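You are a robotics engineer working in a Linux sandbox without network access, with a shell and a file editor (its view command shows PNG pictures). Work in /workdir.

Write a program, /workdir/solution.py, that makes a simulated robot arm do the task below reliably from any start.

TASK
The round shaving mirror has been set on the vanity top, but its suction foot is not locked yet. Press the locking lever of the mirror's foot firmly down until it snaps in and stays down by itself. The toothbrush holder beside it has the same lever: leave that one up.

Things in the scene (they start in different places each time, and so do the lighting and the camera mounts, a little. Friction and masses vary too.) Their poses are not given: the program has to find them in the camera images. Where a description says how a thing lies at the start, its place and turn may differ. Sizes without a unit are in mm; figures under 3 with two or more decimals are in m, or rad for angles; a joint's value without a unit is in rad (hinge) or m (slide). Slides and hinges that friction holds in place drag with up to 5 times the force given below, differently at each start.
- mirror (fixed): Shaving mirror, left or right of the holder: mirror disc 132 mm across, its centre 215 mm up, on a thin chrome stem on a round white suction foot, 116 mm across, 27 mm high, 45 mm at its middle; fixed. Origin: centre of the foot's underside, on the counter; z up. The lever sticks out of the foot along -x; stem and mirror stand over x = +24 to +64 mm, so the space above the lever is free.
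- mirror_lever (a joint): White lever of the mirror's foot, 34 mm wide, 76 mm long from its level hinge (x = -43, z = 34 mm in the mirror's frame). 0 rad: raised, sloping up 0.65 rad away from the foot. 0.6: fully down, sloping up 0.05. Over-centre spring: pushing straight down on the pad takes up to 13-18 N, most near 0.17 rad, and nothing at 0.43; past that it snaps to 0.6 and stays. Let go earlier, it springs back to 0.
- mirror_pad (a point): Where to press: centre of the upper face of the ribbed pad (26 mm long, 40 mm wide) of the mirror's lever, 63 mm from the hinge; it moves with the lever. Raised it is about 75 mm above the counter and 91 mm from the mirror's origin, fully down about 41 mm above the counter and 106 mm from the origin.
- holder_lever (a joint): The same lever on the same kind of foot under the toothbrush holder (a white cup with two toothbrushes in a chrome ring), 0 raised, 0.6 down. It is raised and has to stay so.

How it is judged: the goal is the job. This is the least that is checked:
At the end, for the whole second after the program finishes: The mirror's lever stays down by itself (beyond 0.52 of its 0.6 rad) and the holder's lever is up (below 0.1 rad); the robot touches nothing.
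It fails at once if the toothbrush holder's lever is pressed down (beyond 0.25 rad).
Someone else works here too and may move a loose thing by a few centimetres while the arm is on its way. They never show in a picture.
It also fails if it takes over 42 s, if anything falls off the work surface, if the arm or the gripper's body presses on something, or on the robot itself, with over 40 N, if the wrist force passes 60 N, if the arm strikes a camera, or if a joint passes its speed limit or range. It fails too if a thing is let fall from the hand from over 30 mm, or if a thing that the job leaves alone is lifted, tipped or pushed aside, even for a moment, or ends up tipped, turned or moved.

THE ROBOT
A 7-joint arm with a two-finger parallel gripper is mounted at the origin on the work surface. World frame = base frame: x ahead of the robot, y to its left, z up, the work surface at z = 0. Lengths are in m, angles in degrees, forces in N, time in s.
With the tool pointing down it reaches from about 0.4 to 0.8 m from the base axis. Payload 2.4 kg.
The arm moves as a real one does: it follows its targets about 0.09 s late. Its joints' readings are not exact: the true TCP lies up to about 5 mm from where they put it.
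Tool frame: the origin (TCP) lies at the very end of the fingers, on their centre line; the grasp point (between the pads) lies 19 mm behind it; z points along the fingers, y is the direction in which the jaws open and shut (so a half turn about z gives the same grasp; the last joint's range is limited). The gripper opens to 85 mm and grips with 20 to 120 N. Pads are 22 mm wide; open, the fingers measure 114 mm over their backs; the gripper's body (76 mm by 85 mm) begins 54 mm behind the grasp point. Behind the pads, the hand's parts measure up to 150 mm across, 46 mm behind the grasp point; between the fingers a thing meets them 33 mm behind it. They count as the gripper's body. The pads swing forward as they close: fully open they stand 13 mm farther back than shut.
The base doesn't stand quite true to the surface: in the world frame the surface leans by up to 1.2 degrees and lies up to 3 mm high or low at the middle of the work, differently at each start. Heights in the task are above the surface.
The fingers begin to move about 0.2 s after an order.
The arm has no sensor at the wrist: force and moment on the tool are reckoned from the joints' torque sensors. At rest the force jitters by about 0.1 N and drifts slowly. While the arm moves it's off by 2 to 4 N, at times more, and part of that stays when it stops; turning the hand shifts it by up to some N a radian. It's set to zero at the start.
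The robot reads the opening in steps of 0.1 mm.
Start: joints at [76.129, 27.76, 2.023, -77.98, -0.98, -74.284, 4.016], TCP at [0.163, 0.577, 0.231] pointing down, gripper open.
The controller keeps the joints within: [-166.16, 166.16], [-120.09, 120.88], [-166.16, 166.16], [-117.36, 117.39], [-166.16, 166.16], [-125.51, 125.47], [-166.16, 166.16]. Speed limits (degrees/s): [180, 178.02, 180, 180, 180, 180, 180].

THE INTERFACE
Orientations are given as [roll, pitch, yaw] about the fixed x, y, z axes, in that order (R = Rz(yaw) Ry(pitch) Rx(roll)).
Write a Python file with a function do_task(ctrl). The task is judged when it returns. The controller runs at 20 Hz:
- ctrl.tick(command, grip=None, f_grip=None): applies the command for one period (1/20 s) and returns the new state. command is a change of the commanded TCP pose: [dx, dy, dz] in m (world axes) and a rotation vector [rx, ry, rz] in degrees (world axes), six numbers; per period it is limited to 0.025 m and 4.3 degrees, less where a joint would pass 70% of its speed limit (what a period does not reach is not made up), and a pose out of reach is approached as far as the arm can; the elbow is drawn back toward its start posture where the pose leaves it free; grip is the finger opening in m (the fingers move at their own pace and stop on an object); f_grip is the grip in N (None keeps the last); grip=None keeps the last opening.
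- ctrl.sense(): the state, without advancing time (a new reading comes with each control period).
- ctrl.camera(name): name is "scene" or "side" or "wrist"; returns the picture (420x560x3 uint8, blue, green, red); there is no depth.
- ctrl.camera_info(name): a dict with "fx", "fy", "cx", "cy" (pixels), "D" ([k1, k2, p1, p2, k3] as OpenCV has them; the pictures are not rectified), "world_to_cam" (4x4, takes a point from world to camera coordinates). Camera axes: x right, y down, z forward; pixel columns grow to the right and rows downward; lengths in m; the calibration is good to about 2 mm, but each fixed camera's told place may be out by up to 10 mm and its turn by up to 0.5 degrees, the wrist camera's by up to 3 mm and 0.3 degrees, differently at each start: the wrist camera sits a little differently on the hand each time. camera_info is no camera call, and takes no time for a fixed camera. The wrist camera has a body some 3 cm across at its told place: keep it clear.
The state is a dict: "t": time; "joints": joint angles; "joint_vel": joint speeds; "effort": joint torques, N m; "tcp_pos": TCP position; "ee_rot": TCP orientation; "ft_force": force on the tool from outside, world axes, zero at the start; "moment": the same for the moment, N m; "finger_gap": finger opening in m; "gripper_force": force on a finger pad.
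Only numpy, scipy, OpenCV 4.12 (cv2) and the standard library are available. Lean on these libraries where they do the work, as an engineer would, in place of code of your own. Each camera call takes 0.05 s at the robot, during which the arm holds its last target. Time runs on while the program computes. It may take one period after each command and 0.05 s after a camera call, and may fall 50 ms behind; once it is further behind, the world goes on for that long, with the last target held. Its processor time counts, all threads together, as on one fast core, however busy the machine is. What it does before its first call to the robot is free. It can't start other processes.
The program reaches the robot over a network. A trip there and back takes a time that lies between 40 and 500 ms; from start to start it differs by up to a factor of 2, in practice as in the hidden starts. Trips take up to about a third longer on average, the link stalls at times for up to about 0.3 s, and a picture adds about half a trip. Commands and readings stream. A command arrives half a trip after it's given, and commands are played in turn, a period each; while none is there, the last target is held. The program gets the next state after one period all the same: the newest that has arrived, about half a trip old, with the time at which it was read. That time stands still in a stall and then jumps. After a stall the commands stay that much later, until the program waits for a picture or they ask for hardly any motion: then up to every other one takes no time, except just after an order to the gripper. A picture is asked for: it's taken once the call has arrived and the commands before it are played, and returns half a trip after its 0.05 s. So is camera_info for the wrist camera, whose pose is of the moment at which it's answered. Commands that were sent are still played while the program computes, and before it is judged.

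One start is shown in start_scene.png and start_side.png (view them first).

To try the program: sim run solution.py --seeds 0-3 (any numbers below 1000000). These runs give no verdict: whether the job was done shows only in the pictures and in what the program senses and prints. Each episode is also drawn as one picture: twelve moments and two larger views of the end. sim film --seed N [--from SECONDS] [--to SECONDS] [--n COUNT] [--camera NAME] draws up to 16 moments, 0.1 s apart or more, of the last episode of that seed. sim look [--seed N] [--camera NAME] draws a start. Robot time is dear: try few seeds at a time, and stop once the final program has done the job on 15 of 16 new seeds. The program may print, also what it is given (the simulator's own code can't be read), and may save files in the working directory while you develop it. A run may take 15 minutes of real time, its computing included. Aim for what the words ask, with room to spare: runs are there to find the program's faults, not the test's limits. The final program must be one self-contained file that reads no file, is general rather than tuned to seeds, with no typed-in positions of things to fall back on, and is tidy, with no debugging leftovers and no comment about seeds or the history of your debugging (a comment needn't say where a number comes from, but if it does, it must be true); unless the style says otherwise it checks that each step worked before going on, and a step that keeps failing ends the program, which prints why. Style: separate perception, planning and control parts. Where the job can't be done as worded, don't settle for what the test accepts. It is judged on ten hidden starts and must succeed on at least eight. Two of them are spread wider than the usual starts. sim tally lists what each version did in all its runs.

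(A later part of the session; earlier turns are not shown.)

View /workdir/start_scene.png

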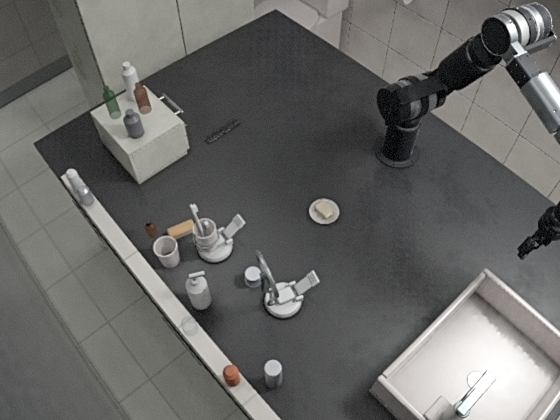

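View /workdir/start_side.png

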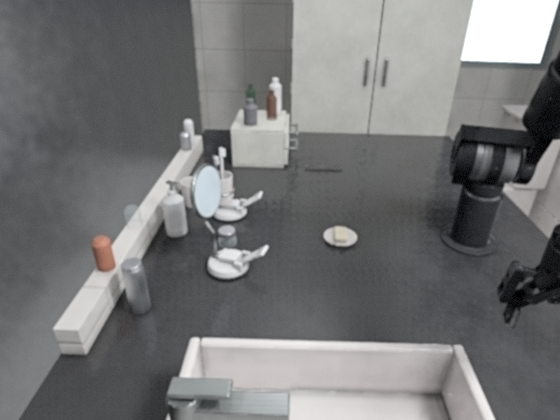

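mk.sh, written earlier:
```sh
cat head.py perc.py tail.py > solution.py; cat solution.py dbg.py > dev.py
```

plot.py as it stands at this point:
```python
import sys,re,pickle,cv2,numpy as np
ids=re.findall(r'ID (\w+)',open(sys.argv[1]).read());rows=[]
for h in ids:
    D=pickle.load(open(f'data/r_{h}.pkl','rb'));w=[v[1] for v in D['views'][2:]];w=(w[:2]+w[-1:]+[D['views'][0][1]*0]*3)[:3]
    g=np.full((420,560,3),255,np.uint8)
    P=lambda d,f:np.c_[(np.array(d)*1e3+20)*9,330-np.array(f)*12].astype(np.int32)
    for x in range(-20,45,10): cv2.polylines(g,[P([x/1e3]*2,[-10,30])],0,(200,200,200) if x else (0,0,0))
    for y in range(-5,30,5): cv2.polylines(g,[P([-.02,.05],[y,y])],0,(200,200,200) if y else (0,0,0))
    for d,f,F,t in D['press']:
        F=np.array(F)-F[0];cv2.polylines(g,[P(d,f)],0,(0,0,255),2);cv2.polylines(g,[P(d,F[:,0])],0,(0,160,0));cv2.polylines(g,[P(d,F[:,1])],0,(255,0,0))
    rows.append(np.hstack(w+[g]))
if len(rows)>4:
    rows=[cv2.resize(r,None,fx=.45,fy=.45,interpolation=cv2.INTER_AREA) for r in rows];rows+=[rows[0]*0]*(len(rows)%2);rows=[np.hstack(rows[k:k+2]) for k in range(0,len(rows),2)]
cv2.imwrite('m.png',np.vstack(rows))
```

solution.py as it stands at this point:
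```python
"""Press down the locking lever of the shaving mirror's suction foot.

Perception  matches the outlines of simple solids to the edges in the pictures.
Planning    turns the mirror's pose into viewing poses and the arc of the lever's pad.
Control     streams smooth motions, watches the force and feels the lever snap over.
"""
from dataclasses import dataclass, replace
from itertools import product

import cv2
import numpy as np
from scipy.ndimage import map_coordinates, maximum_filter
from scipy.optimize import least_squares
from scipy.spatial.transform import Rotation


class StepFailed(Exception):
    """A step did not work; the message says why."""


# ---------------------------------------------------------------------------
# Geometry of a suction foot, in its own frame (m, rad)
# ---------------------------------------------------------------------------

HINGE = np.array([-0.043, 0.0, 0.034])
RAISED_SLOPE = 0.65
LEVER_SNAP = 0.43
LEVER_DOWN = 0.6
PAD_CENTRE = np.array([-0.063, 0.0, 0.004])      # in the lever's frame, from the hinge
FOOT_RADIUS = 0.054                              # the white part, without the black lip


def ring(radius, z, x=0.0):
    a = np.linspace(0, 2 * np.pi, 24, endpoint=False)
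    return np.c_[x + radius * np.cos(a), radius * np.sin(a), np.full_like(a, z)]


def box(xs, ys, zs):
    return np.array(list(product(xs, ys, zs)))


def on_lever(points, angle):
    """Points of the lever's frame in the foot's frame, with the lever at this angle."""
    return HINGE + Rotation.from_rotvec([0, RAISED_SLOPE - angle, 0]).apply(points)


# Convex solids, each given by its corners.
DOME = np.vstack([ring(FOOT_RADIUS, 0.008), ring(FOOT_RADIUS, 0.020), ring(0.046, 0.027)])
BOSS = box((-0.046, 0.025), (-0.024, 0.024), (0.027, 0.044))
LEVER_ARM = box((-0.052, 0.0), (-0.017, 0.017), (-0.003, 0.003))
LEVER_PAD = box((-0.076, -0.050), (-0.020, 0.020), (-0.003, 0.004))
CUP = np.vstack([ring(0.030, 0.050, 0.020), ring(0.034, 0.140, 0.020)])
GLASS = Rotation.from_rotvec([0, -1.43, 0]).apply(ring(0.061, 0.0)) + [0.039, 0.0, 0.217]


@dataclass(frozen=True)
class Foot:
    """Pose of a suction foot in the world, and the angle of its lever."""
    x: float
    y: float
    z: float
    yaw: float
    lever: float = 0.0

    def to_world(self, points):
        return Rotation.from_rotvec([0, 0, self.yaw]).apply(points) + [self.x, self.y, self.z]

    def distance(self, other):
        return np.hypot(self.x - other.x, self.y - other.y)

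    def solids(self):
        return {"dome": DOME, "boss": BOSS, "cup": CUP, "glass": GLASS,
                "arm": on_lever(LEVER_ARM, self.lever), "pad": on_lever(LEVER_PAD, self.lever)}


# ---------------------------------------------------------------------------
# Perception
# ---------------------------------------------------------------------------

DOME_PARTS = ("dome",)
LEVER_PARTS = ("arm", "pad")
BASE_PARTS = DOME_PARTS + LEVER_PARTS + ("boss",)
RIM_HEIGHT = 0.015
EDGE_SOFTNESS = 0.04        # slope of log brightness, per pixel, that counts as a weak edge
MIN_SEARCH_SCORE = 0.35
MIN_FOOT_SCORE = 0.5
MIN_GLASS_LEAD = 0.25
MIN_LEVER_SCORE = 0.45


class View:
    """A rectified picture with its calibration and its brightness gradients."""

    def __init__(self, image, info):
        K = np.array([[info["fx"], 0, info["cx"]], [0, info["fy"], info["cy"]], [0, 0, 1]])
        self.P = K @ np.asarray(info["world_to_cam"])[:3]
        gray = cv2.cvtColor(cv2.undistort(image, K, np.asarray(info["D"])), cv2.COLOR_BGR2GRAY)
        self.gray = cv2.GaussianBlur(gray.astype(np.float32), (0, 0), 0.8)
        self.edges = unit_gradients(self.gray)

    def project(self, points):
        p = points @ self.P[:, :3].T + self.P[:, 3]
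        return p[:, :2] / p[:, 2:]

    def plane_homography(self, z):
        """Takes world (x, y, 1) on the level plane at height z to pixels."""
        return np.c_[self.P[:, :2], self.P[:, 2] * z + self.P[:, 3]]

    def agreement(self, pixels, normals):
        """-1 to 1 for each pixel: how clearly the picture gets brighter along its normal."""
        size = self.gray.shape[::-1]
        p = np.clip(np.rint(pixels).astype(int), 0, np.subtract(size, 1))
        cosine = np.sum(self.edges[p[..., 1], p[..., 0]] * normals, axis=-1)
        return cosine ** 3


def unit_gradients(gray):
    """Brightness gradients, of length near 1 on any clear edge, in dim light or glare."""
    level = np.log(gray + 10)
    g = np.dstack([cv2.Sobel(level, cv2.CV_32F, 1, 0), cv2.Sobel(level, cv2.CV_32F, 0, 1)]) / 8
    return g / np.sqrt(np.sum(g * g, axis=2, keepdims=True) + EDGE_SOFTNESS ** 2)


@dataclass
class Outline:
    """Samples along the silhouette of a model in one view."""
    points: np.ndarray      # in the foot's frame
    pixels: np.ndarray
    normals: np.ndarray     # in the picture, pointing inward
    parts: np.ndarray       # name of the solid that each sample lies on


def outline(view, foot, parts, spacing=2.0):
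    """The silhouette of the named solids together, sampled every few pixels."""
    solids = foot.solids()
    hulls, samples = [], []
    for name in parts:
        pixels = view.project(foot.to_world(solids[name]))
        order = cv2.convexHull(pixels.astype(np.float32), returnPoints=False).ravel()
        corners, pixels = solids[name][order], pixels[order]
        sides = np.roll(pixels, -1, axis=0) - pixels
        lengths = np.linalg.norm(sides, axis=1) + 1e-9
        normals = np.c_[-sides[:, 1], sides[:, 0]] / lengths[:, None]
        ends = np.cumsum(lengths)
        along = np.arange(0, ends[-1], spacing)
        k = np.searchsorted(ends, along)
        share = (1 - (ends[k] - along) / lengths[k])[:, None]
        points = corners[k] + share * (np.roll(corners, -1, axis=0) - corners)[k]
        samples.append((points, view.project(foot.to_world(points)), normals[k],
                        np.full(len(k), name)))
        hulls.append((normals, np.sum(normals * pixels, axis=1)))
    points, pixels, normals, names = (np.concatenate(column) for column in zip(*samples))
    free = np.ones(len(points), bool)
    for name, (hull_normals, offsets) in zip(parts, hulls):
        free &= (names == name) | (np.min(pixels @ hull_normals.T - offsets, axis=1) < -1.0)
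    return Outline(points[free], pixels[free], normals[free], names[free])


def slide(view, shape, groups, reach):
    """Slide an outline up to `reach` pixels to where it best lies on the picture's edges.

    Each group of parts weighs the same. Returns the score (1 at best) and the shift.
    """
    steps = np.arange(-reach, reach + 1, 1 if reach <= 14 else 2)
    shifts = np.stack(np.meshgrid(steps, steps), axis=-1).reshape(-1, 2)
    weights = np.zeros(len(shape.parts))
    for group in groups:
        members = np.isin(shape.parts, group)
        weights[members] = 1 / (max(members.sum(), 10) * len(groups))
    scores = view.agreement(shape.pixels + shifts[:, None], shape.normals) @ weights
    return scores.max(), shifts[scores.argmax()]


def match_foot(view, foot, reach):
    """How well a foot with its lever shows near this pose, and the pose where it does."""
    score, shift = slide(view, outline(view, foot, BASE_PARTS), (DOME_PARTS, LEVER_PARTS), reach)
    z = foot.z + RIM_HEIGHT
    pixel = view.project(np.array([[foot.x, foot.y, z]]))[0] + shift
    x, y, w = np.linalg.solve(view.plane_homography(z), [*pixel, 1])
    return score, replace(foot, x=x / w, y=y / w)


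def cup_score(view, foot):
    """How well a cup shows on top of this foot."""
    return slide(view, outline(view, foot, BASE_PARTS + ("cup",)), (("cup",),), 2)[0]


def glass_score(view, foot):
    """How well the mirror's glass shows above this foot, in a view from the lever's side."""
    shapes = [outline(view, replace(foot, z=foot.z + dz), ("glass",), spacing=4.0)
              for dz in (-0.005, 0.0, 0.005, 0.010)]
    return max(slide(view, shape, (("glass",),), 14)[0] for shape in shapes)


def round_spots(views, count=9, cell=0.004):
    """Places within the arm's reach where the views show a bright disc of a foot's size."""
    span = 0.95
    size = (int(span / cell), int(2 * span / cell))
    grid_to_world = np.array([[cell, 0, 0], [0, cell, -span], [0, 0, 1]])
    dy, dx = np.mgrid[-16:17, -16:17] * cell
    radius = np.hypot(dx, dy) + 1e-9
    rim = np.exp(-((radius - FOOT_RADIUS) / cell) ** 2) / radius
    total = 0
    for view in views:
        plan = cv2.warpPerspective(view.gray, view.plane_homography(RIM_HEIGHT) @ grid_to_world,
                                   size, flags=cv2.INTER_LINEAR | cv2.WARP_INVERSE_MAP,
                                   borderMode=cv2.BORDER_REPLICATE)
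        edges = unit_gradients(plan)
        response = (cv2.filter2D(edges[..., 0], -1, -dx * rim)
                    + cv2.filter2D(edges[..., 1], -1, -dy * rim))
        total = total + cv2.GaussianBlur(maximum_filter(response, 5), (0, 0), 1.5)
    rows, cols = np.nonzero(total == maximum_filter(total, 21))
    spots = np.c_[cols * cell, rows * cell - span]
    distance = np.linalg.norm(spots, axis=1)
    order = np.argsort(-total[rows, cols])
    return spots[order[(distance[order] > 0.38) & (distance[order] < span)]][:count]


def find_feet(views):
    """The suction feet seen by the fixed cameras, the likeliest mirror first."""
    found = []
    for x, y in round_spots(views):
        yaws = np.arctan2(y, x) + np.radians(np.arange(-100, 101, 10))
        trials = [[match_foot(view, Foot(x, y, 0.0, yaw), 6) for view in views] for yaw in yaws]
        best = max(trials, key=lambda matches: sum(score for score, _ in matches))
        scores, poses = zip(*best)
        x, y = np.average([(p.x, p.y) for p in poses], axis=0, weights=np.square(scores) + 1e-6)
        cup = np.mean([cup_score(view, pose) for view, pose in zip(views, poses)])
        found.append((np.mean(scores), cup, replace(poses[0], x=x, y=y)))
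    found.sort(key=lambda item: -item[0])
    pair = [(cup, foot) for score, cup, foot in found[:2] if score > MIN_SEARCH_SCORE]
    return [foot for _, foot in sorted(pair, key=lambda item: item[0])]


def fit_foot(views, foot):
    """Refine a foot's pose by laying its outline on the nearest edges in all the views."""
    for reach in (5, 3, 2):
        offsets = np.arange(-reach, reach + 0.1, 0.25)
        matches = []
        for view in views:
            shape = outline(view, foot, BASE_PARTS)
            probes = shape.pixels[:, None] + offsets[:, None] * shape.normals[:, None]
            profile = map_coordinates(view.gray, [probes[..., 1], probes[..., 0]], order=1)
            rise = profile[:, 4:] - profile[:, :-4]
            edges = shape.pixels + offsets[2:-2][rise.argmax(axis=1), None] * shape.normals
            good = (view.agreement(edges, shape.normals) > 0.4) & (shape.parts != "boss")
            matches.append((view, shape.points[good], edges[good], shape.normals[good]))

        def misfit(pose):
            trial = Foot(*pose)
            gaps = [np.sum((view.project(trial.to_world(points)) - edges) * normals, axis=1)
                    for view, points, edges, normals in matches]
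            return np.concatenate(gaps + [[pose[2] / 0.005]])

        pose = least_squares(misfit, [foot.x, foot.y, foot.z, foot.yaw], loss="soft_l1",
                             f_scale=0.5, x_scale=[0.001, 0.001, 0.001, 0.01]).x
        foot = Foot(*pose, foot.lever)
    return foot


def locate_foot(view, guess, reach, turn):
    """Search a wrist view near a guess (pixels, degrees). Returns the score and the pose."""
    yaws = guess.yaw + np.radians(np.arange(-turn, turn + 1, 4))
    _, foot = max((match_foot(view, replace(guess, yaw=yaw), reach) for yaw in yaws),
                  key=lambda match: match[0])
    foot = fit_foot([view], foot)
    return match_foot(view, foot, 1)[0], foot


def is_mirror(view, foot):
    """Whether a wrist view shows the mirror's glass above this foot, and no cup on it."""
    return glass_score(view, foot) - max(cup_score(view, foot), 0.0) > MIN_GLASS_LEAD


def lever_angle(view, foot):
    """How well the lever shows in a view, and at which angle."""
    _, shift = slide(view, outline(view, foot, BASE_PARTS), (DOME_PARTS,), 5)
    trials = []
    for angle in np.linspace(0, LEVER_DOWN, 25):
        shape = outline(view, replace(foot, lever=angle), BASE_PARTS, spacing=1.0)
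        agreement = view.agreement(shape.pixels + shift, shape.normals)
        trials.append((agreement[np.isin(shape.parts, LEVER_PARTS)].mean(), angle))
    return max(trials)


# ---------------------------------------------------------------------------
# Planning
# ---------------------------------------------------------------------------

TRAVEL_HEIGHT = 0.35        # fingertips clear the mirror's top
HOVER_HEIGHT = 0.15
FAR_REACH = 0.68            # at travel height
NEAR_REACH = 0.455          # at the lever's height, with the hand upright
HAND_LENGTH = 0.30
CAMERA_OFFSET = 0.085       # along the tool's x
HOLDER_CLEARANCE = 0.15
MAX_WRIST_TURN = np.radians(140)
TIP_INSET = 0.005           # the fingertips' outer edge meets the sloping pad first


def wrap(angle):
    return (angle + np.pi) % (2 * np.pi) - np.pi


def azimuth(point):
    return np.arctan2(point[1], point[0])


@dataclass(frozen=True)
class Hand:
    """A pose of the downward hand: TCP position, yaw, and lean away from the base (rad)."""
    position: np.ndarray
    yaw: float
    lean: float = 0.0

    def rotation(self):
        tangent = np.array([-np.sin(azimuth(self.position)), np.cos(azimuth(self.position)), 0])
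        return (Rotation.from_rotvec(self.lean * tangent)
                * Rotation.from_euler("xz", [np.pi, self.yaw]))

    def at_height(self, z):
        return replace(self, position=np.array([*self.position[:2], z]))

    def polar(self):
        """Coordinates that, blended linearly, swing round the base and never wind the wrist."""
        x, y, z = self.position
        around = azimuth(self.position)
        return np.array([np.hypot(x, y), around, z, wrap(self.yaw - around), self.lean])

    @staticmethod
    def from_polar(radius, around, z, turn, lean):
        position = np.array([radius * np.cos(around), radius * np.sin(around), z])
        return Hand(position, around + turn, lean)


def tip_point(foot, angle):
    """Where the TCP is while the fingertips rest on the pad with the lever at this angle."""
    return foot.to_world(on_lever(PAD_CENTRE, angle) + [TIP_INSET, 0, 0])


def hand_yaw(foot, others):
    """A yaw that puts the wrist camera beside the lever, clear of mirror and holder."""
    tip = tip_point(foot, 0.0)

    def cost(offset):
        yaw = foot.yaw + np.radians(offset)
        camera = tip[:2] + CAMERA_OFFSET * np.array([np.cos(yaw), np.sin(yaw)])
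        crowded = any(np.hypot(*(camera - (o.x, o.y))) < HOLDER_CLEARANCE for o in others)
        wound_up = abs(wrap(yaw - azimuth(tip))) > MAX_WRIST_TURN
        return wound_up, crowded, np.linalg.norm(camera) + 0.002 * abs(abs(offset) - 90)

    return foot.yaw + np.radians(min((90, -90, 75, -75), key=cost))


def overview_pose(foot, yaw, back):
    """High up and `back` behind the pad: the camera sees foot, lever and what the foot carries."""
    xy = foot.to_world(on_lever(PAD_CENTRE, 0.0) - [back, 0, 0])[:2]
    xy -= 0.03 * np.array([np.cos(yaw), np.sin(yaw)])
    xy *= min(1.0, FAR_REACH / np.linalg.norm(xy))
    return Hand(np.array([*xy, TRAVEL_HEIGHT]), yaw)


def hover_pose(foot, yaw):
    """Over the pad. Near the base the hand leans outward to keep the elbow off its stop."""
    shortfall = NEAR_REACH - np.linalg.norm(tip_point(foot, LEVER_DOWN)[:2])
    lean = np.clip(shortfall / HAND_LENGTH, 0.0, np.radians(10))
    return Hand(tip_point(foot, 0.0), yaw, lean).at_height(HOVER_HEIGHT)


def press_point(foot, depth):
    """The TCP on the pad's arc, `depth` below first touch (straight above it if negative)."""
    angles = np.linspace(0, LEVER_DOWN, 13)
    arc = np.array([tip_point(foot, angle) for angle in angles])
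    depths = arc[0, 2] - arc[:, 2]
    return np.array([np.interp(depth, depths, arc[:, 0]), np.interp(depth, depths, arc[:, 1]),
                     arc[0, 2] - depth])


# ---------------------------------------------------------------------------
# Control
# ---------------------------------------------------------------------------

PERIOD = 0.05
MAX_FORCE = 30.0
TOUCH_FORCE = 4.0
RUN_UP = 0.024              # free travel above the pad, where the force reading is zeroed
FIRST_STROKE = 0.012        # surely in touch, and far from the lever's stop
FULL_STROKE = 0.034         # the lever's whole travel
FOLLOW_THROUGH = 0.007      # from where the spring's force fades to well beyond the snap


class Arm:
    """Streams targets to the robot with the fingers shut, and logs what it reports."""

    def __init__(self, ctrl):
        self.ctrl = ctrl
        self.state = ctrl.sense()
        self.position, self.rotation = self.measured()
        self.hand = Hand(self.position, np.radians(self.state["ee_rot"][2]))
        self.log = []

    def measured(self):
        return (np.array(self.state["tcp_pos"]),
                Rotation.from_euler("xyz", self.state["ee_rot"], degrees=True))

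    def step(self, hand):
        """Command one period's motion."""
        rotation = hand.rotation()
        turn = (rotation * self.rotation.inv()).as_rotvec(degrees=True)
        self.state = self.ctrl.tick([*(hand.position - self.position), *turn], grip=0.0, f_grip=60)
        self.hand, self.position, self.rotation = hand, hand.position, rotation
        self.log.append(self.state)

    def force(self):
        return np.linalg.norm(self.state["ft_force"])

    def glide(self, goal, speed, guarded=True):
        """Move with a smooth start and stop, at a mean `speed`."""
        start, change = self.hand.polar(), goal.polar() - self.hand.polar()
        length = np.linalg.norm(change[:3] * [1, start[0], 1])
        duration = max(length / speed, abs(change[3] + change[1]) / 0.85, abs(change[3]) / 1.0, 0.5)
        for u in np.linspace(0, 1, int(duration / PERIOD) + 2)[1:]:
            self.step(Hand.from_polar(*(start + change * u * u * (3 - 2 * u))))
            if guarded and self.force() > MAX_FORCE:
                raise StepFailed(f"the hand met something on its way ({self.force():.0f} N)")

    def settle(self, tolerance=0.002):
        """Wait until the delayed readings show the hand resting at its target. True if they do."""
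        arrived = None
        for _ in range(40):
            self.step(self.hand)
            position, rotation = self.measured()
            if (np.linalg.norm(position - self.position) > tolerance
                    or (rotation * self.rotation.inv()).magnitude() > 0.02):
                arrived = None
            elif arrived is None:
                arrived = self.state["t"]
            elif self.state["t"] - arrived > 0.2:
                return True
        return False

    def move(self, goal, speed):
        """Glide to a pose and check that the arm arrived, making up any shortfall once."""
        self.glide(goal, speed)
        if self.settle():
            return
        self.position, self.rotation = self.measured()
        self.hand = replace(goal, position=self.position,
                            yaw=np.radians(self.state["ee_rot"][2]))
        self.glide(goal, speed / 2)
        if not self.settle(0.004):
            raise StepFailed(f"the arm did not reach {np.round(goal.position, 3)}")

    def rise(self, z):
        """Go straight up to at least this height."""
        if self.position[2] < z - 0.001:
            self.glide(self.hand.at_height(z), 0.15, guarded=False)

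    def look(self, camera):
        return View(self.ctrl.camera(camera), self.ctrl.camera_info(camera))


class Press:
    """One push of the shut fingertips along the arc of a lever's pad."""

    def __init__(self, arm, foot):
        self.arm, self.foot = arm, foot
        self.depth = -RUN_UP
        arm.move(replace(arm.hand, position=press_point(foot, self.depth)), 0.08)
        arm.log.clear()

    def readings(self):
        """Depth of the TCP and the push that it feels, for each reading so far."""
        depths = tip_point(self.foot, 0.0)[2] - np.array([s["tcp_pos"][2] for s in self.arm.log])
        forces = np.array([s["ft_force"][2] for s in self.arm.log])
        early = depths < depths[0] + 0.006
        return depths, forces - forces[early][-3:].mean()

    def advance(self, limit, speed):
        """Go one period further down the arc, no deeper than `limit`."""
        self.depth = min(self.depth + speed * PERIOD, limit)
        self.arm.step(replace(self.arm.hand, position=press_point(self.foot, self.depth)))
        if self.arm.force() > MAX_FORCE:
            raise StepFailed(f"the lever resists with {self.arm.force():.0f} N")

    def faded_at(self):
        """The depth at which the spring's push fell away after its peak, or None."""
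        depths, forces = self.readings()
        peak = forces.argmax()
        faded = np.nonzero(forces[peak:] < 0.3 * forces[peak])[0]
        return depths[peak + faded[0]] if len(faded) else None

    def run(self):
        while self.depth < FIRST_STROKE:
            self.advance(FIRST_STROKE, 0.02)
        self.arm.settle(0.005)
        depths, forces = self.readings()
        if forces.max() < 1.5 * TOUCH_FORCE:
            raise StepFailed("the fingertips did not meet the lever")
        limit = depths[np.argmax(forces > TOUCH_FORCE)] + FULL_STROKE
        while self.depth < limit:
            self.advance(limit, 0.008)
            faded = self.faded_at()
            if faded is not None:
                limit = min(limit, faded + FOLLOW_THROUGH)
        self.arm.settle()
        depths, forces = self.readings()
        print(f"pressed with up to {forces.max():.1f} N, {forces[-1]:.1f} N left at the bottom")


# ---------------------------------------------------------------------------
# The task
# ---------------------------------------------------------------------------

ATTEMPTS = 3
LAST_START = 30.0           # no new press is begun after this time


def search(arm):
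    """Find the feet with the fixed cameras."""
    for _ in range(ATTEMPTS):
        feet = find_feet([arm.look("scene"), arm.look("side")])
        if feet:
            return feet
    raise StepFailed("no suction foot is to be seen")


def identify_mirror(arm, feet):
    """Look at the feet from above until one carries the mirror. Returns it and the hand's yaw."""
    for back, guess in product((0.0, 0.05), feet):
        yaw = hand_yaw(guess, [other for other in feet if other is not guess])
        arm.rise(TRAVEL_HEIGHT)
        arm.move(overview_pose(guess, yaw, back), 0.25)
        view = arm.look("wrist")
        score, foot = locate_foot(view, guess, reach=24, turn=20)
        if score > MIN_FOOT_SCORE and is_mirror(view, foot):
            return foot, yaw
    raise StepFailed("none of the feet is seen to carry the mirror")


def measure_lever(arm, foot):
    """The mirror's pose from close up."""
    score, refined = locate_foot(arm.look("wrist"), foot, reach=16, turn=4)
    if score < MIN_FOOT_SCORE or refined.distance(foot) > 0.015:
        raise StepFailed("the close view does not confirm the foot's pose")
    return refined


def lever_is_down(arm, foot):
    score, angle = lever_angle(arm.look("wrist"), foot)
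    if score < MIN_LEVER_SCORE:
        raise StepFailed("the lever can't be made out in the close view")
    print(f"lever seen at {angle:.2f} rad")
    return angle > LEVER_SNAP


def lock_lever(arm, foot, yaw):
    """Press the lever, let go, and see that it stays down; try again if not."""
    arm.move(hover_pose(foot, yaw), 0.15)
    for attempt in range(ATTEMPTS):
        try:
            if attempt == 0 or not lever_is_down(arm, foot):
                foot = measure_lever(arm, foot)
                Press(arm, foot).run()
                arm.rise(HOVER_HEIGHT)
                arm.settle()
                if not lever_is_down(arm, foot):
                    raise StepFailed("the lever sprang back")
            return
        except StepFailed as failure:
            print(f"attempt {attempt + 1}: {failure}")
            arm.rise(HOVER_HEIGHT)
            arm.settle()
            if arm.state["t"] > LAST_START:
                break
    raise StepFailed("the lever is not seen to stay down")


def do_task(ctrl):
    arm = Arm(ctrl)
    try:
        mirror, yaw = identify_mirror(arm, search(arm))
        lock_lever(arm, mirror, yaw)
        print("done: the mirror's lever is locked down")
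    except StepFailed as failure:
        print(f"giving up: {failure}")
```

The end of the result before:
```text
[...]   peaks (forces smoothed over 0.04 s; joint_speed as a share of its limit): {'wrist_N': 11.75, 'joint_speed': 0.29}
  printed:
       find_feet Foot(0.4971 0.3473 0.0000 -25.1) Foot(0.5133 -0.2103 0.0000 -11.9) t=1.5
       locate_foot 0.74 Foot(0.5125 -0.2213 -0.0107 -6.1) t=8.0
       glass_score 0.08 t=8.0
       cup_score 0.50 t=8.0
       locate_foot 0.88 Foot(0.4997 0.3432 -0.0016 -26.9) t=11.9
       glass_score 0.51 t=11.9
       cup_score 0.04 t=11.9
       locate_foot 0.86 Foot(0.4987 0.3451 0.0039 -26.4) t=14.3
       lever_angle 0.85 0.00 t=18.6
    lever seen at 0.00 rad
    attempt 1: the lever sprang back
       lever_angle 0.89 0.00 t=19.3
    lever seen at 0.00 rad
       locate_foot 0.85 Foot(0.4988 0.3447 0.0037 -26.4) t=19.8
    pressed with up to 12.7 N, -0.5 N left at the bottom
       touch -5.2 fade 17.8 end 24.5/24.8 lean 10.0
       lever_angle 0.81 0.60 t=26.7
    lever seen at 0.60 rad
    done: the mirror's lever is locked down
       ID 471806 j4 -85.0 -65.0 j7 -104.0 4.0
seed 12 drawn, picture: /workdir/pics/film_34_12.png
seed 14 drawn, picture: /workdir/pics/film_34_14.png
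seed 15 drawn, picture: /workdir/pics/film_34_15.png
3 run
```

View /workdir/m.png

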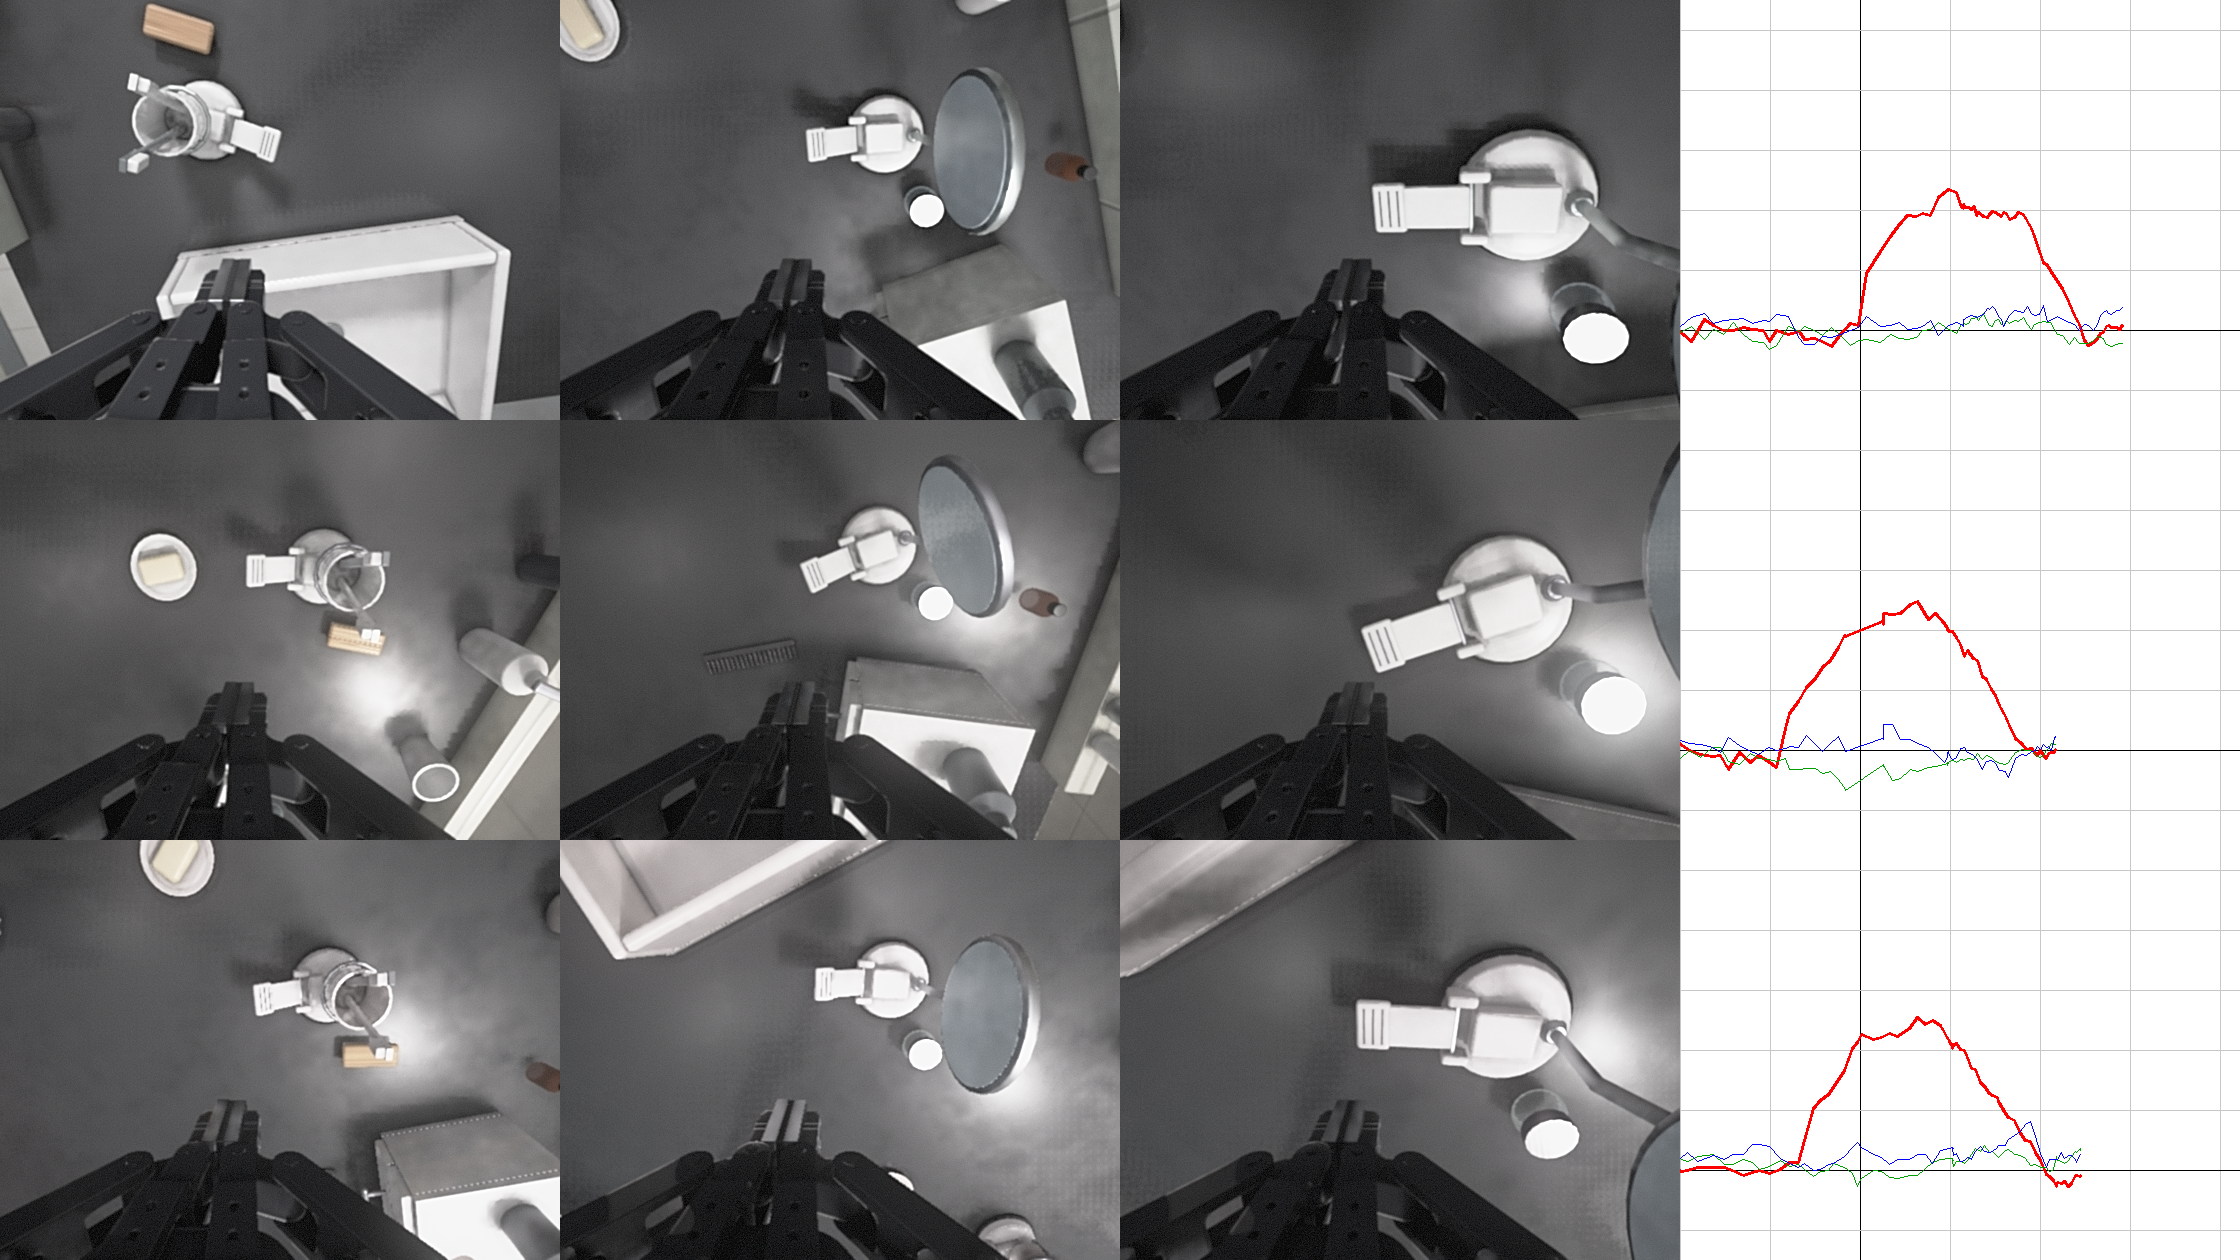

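```bash
cd /workdir; cat > dev4.py <<'E'
exec(open('solution.py').read())
import pickle
for h,f in (('232565',Foot(0.5691,-0.3180,0.0001,np.radians(27.9))),('3c96f6',Foot(0.6535,-0.2580,0.0071,np.radians(-17.3))),('05e022',Foot(0.4609,0.2407,0.0063,np.radians(-11.4)))):
    v=View(*pickle.load(open(f'data/r_{h}.pkl','rb'))['views'][-1][1:])
    _,sh=slide(v,outline(v,f,BASE_PARTS),(DOME_PARTS,),5);o=[]
    for a in np.arange(0,.71,.05):
        s=outline(v,replace(f,lever=a),BASE_PARTS,1.);o.append(v.agreement(s.pixels+sh,s.normals)[np.isin(s.parts,LEVER_PARTS)].mean())
    print(h,sh,np.round(o,2))
im=cv2.imread('pics/film_34_14.png');print(im.shape)
cv2.imwrite('m.png',np.hstack([im[675:,:600],cv2.resize(im[765:945,780:1020],(600,450),interpolation=cv2.INTER_CUBIC)]))
E
python3 dev4.py
```

View /workdir/m.png

```text
232565 [ 1 -1] [0.09 0.24 0.44 0.51 0.58 0.63 0.68 0.72 0.77 0.86 0.92 0.91 0.87 0.7
 0.4 ]
3c96f6 [1 0] [-0.07  0.06  0.17  0.22  0.23  0.25  0.29  0.33  0.4   0.52  0.62  0.72
  0.87  0.9   0.77]
05e022 [0 0] [ 0.01 -0.01 -0.01  0.06  0.19 -0.    0.14  0.25  0.37  0.58  0.71  0.9
  0.92  0.84  0.56]
(1125, 1200, 3)
```

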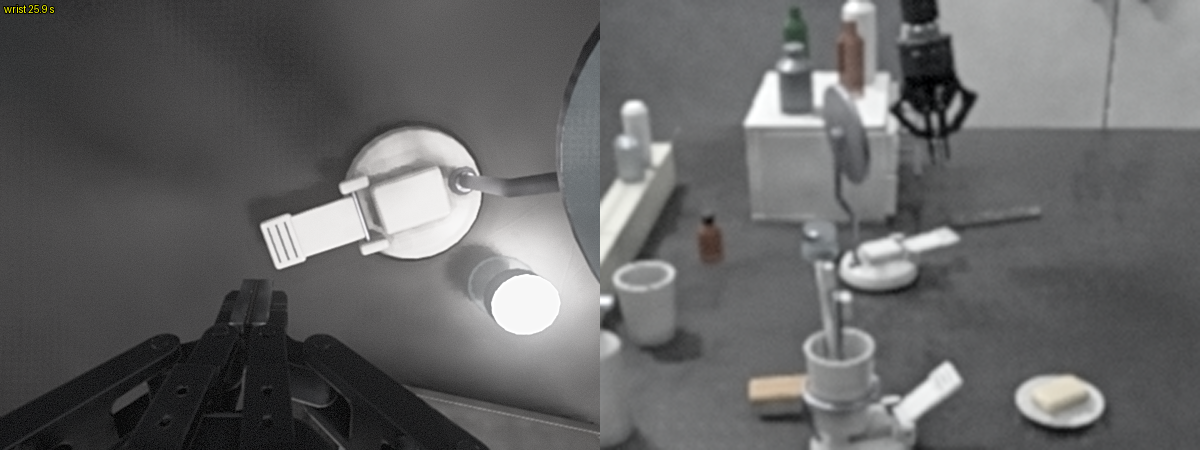

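```bash
cd /workdir; python3 - <<'E'
s=open('head.py').read().replace("LEVER_SNAP = 0.43\n","");open('head.py','w').write(s)
s=open('tail.py').read()
s=s.replace('''def lever_is_down(arm, foot):
''','''def lever_is_down(arm, foot):
    """Which of its two resting positions the released lever is seen in."""
''').replace("angle > LEVER_SNAP","angle > LEVER_DOWN / 2").replace('lever seen at {angle','lever seen at about {angle')
s=s.replace('''        print(f"giving up: {failure}")
''','''        print(f"giving up: {failure}")
        arm.rise(TRAVEL_HEIGHT)
''')
s=s.replace('''    def run(self):
''','''    def run(self):
        """Find the pad by touch, then push on until the spring has gone over centre."""
''')
open('tail.py','w').write(s)
E
sh mk.sh; python3 - <<'E'
exec(open('solution.py').read())
import pickle
D=pickle.load(open('data/r_232565.pkl','rb'));v=View(D['views'][-1][1]*0,D['views'][-1][2]);f=Foot(.569,-.318,0,.49)
print(locate_foot(v,f,16,4)[0],lever_angle(v,f),is_mirror(v,f),find_feet([View(x[1]*0+50,x[2]) for x in D['views'][:2]]))
E
python3 -m pyflakes solution.py 2>/dev/null; awk 'length>100' solution.py; sim run solution.py --seeds 1000-1007 | tee fin1.txt
```

```text
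0.0 (np.float64(0.0), np.float64(0.6)) False []
seed 1000: ran (17.37 s, 0.89 s of it while the program computed)
  peaks (forces smoothed over 0.04 s; joint_speed as a share of its limit): {'wrist_N': 12.73, 'joint_speed': 0.18}
  printed:
    pressed with up to 12.5 N, 0.7 N left at the bottom
    lever seen at about 0.60 rad
    done: the mirror's lever is locked down
seed 1001: ran (16.39 s, 0.8 s of it while the program computed)
  peaks (forces smoothed over 0.04 s; joint_speed as a share of its limit): {'wrist_N': 13.73, 'joint_speed': 0.37}
  printed:
    pressed with up to 13.5 N, -0.1 N left at the bottom
    lever seen at about 0.60 rad
    done: the mirror's lever is locked down
seed 1002: ran (17.97 s, 0.9 s of it while the program computed)
  peaks (forces smoothed over 0.04 s; joint_speed as a share of its limit): {'wrist_N': 12.47, 'joint_speed': 0.21}
  printed:
    pressed with up to 12.4 N, -1.1 N left at the bottom
    lever seen at about 0.57 rad
    done: the mirror's lever is locked down
seed 1003: ran (15.72 s, 0.82 s of it while the program computed)
  peaks (forces smoothed over 0.04 s; joint_speed as a share of its limit): {'wrist_N': 14.32, 'joint_speed': 0.27}
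  printed:
    pressed with up to 13.6 N, -0.2 N left at the bottom
    lever seen at about 0.60 rad
    done: the mirror's lever is locked down
seed 1004: ran (16.87 s, 0.97 s of it while the program computed)
  peaks (forces smoothed over 0.04 s; joint_speed as a share of its limit): {'wrist_N': 13.23, 'joint_speed': 0.27}
  printed:
    pressed with up to 12.9 N, 0.3 N left at the bottom
    lever seen at about 0.57 rad
    done: the mirror's lever is locked down
seed 1005: ran (16.15 s, 0.83 s of it while the program computed)
  peaks (forces smoothed over 0.04 s; joint_speed as a share of its limit): {'wrist_N': 13.09, 'joint_speed': 0.27}
  printed:
    pressed with up to 13.0 N, -0.2 N left at the bottom
    lever seen at about 0.60 rad
    done: the mirror's lever is locked down
seed 1006: ran (17.6 s, 1.12 s of it while the program computed)
  peaks (forces smoothed over 0.04 s; joint_speed as a share of its limit): {'wrist_N': 11.95, 'joint_speed': 0.2}
  printed:
    pressed with up to 12.1 N, -1.5 N left at the bottom
    lever seen at about 0.60 rad
    done: the mirror's lever is locked down
seed 1007: ran (17.9 s, 0.99 s of it while the program computed)
  peaks (forces smoothed over 0.04 s; joint_speed as a share of its limit): {'wrist_N': 11.92, 'joint_speed': 0.22}
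  printed:
    pressed with up to 12.6 N, 0.5 N left at the bottom
    lever seen at about 0.57 rad
    done: the mirror's lever is locked down
seed 1000 drawn, picture: /workdir/pics/film_42_1000.png
seed 1001 drawn, picture: /workdir/pics/film_42_1001.png
seed 1002 drawn, picture: /workdir/pics/film_42_1002.png
seed 1003 drawn, picture: /workdir/pics/film_42_1003.png
seed 1004 drawn, picture: /workdir/pics/film_42_1004.png
seed 1005 drawn, picture: /workdir/pics/film_42_1005.png
seed 1006 drawn, picture: /workdir/pics/film_42_1006.png
seed 1007 drawn, picture: /workdir/pics/film_42_1007.png
8 run
```

```bash
cd /workdir; sim run solution.py --seeds 1008-1015 | tee fin2.txt | grep -v drawn; python3 - <<'E'
import glob,cv2,numpy as np
ims=[cv2.imread(glob.glob(f'pics/film_*_{s}.png')[0]) for s in range(1000,1016)]
a=[i[715:1085,700:1140] for i in ims]
cv2.imwrite('m.png',np.vstack([np.hstack(a[k:k+4]) for k in range(0,16,4)]))
b=[np.hstack([cv2.resize(i[:225,:300],None,fx=1.6,fy=1.6),cv2.resize(i[450:675,900:],None,fx=1.6,fy=1.6)][k][50:300,40:330] for k in (0,1)) if 0 else np.hstack([cv2.resize(x[40:190,30:220],None,fx=1.4,fy=1.4,interpolation=cv2.INTER_CUBIC) for x in (i[:225,:300],i[450:675,900:])]) for i in ims]
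cv2.imwrite('m2.png',np.vstack([np.hstack(b[k:k+4]) for k in range(0,16,4)]))
E
sim tally
```

View /workdir/m.png

View /workdir/m2.png

```text
seed 1008: ran (18.05 s, 1.12 s of it while the program computed)
  peaks (forces smoothed over 0.04 s; joint_speed as a share of its limit): {'wrist_N': 10.53, 'joint_speed': 0.17}
  printed:
    pressed with up to 10.3 N, 0.0 N left at the bottom
    lever seen at about 0.60 rad
    done: the mirror's lever is locked down
seed 1009: ran (18.18 s, 1.59 s of it while the program computed)
  peaks (forces smoothed over 0.04 s; joint_speed as a share of its limit): {'wrist_N': 14.07, 'joint_speed': 0.3}
  printed:
    pressed with up to 15.7 N, 0.9 N left at the bottom
    lever seen at about 0.57 rad
    done: the mirror's lever is locked down
seed 1010: ran (16.66 s, 0.88 s of it while the program computed)
  peaks (forces smoothed over 0.04 s; joint_speed as a share of its limit): {'wrist_N': 12.26, 'joint_speed': 0.27}
  printed:
    pressed with up to 12.3 N, -0.5 N left at the bottom
    lever seen at about 0.60 rad
    done: the mirror's lever is locked down
seed 1011: ran (17.87 s, 1.3 s of it while the program computed)
  peaks (forces smoothed over 0.04 s; joint_speed as a share of its limit): {'wrist_N': 14.2, 'joint_speed': 0.21}
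  printed:
    pressed with up to 14.5 N, 0.6 N left at the bottom
    lever seen at about 0.60 rad
    done: the mirror's lever is locked down
seed 1012: ran (15.77 s, 0.88 s of it while the program computed)
  peaks (forces smoothed over 0.04 s; joint_speed as a share of its limit): {'wrist_N': 11.97, 'joint_speed': 0.32}
  printed:
    pressed with up to 12.0 N, -0.4 N left at the bottom
    lever seen at about 0.55 rad
    done: the mirror's lever is locked down
seed 1013: ran (17.1 s, 1.07 s of it while the program computed)
  peaks (forces smoothed over 0.04 s; joint_speed as a share of its limit): {'wrist_N': 13.3, 'joint_speed': 0.24}
  printed:
    pressed with up to 13.5 N, -0.3 N left at the bottom
    lever seen at about 0.60 rad
    done: the mirror's lever is locked down
seed 1014: ran (17.32 s, 0.77 s of it while the program computed)
  peaks (forces smoothed over 0.04 s; joint_speed as a share of its limit): {'wrist_N': 12.62, 'joint_speed': 0.19}
  printed:
    pressed with up to 12.8 N, -0.7 N left at the bottom
    lever seen at about 0.60 rad
    done: the mirror's lever is locked down
seed 1015: ran (18.16 s, 0.99 s of it while the program computed)
  peaks (forces smoothed over 0.04 s; joint_speed as a share of its limit): {'wrist_N': 12.0, 'joint_speed': 0.22}
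  printed:
    pressed with up to 12.6 N, -0.1 N left at the bottom
    lever seen at about 0.60 rad
    done: the mirror's lever is locked down
8 run
version 1, probe0.py: 1 runs, on seeds 0; peak wrist force 0 N, highest fall 0 mm, largest shift of a thing to be left alone 0 mm
version 2, probe1.py: 1 runs, on seeds 0; peak wrist force 1 N, highest fall 0 mm, largest shift of a thing to be left alone 0 mm
version 3, probe2.py: 20 runs, on seeds 0-19; peak wrist force 0 N, highest fall 0 mm, largest shift of a thing to be left alone 0 mm
version 4, dev.py: 3 runs, on seeds 0-2; peak wrist force 14 N, highest fall 0 mm, largest shift of a thing to be left alone 0 mm
version 5, dev.py: 6 runs, on seeds 0-1,8,11,13,19; peak wrist force 15 N, highest fall 0 mm, largest shift of a thing to be left alone 0 mm
version 6, stress.py: 3 runs, on seeds 12,14-15; peak wrist force 12 N, highest fall 0 mm, largest shift of a thing to be left alone 0 mm
version 7, solution.py as it stands: 16 runs, on seeds 1000-1015; peak wrist force 14 N, highest fall 0 mm, largest shift of a thing to be left alone 0 mm
```

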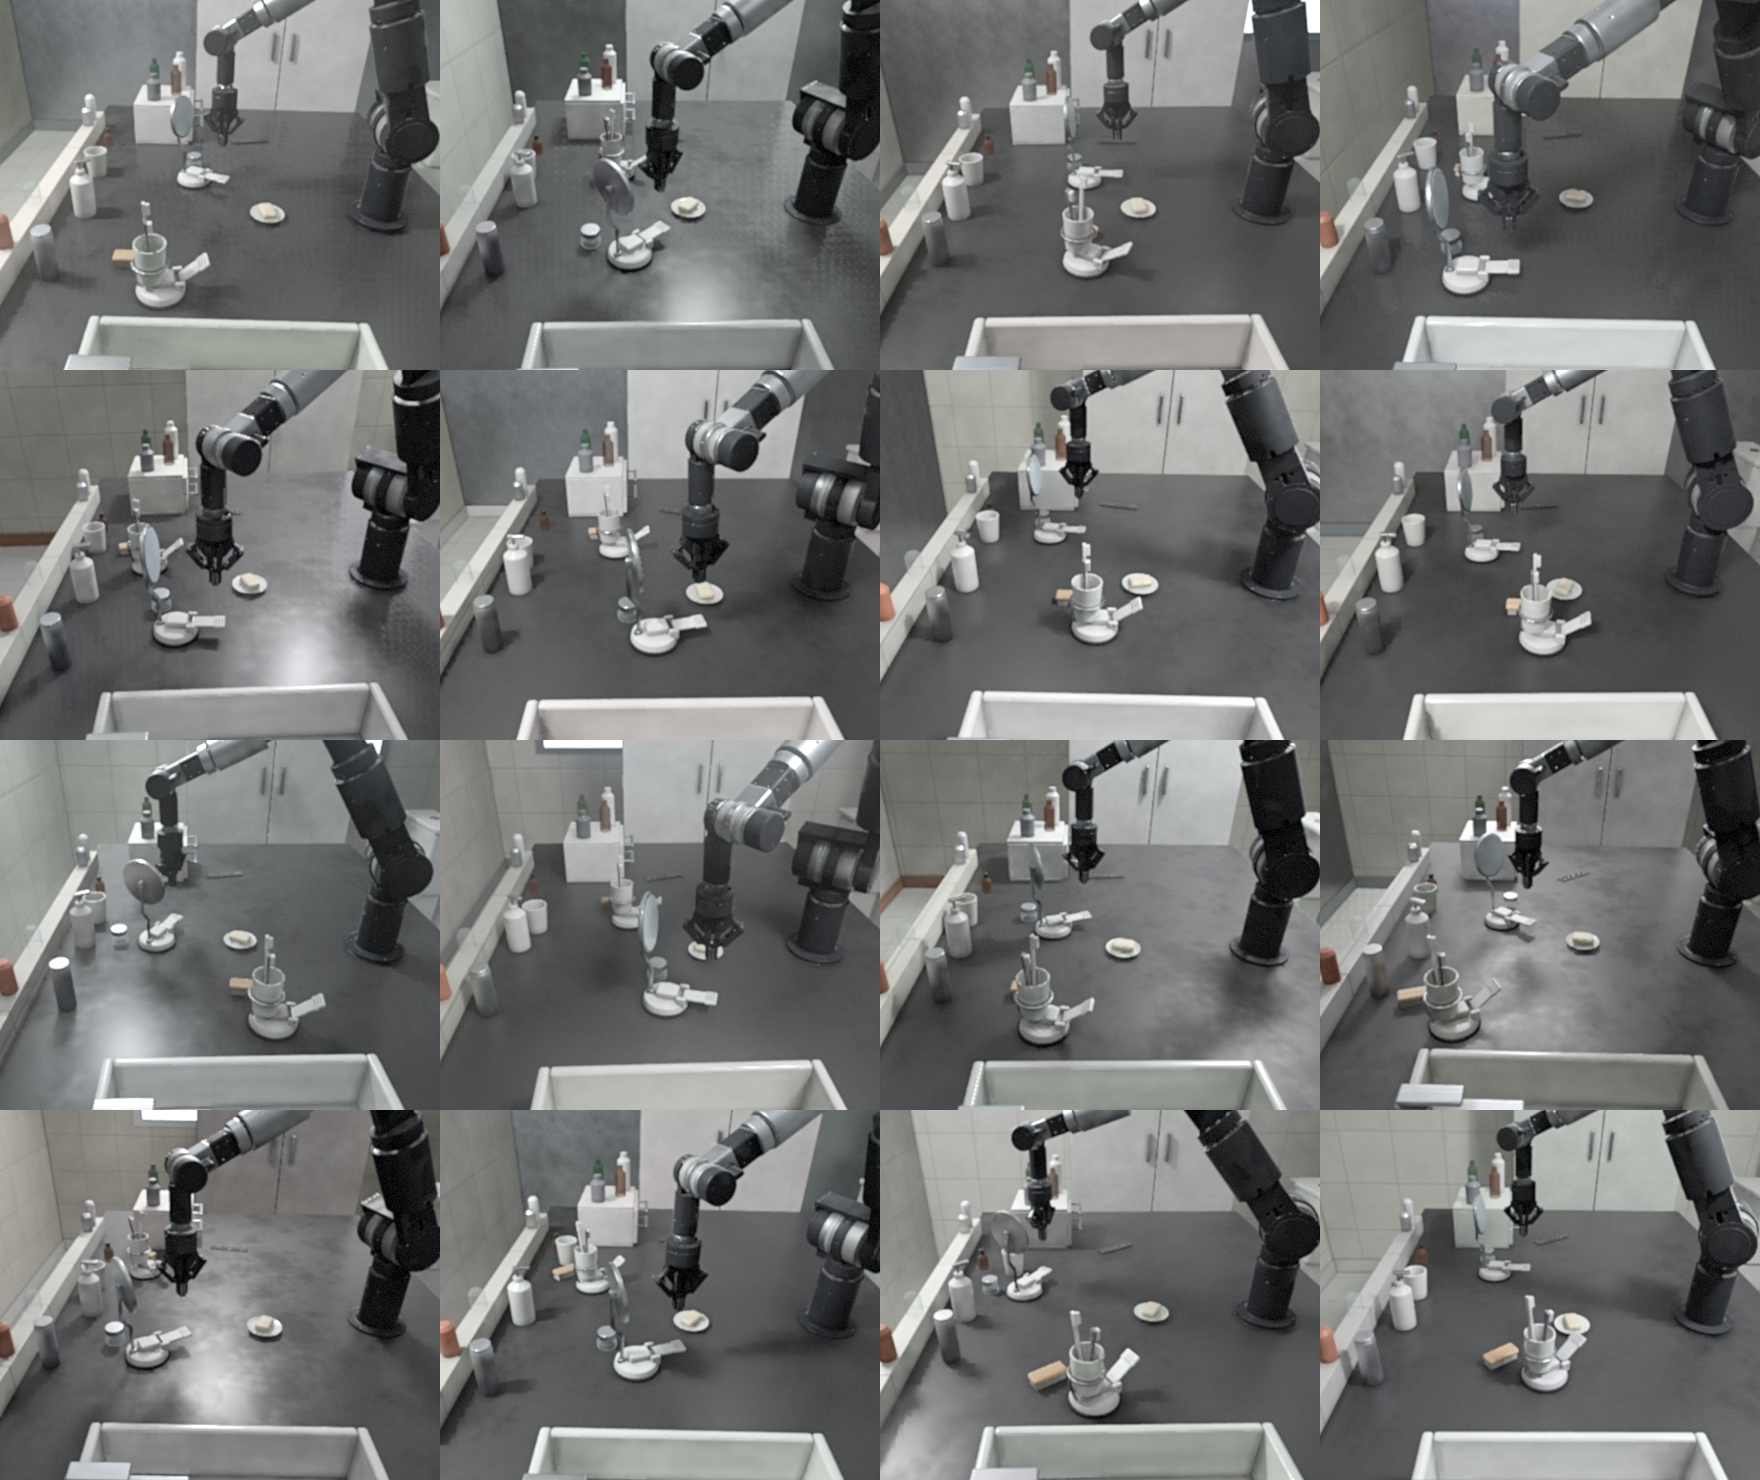

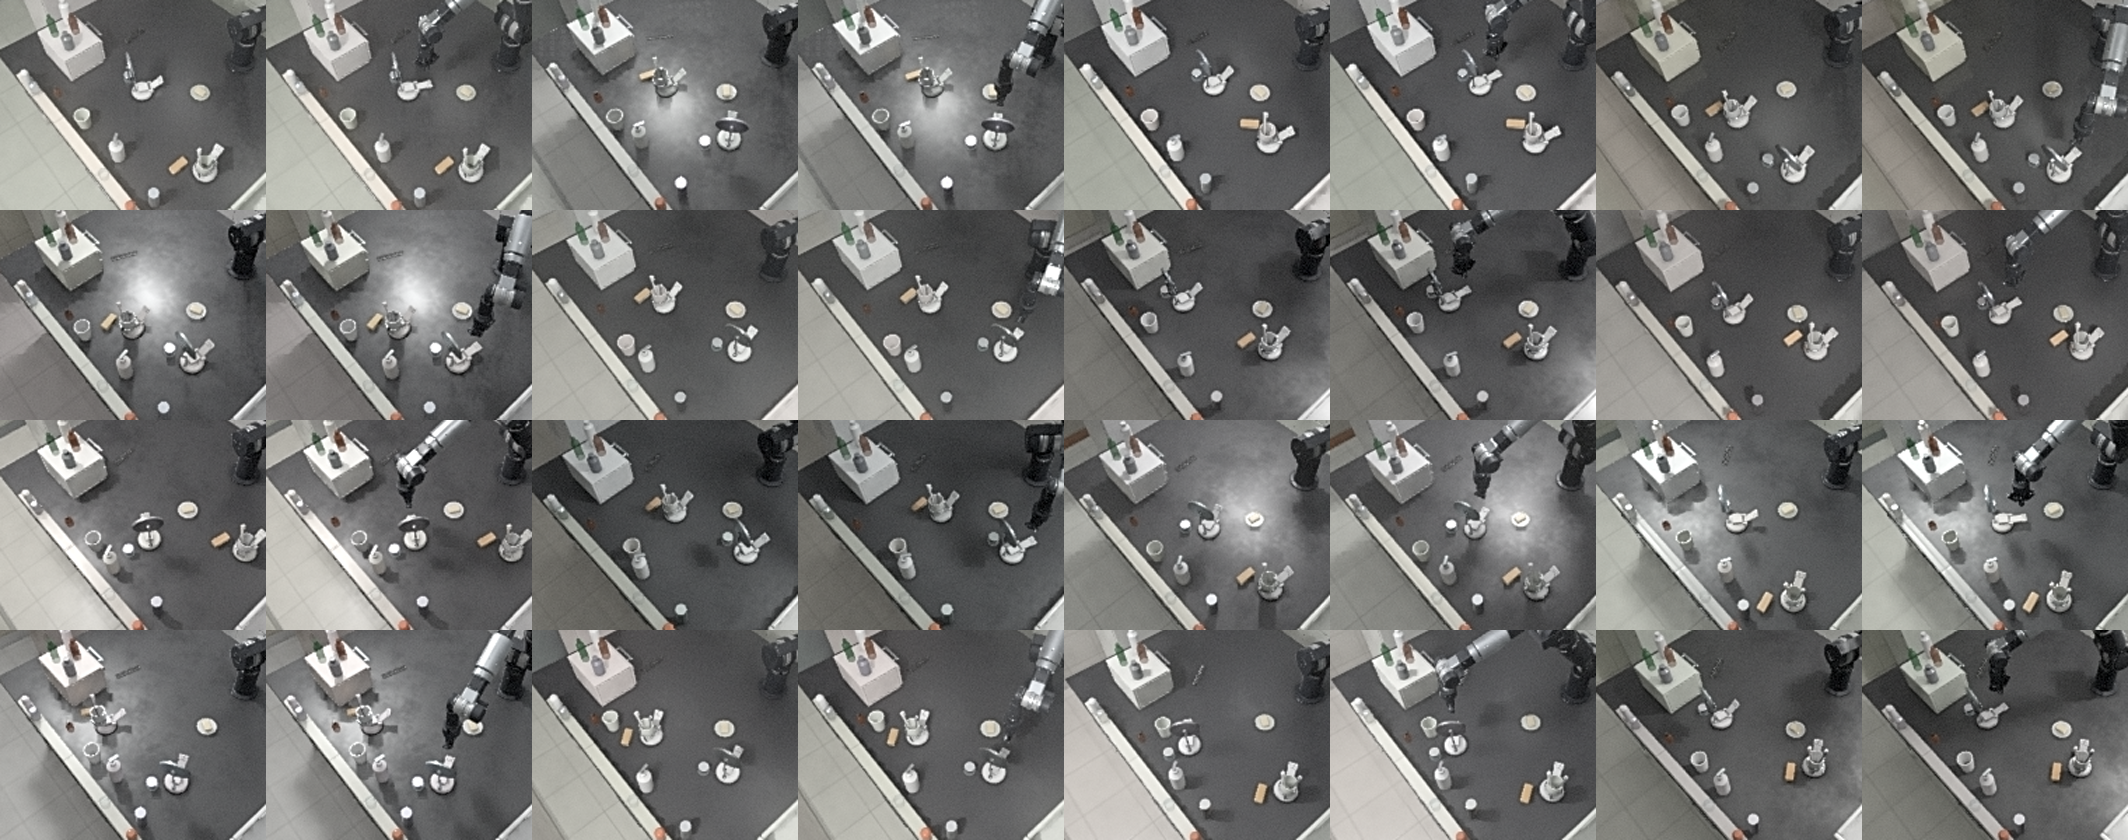

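```bash
cd /workdir; grep -nE "seed|pickle|open\(|imwrite|debug" solution.py; python3 - <<'E'
import re
s=open('solution.py').read()
print([n for n in re.findall(r'^(?:def |class )?([A-Za-z_]+)(?= =|\(|:)',s,re.M) if len(re.findall(r'\b'+n+r'\b',s))<2], s.count('\n'))
E
mkdir -p scratch; mv probe*.py dev*.py stress.py dbg.py head.py perc.py tail.py mk.sh plot.py meas.py fk.py *.txt m.png m2.png data scratch/; ls
```

```text
['do_task'] 588
pics
scratch
solution.py
start_scene.png
start_side.png
```

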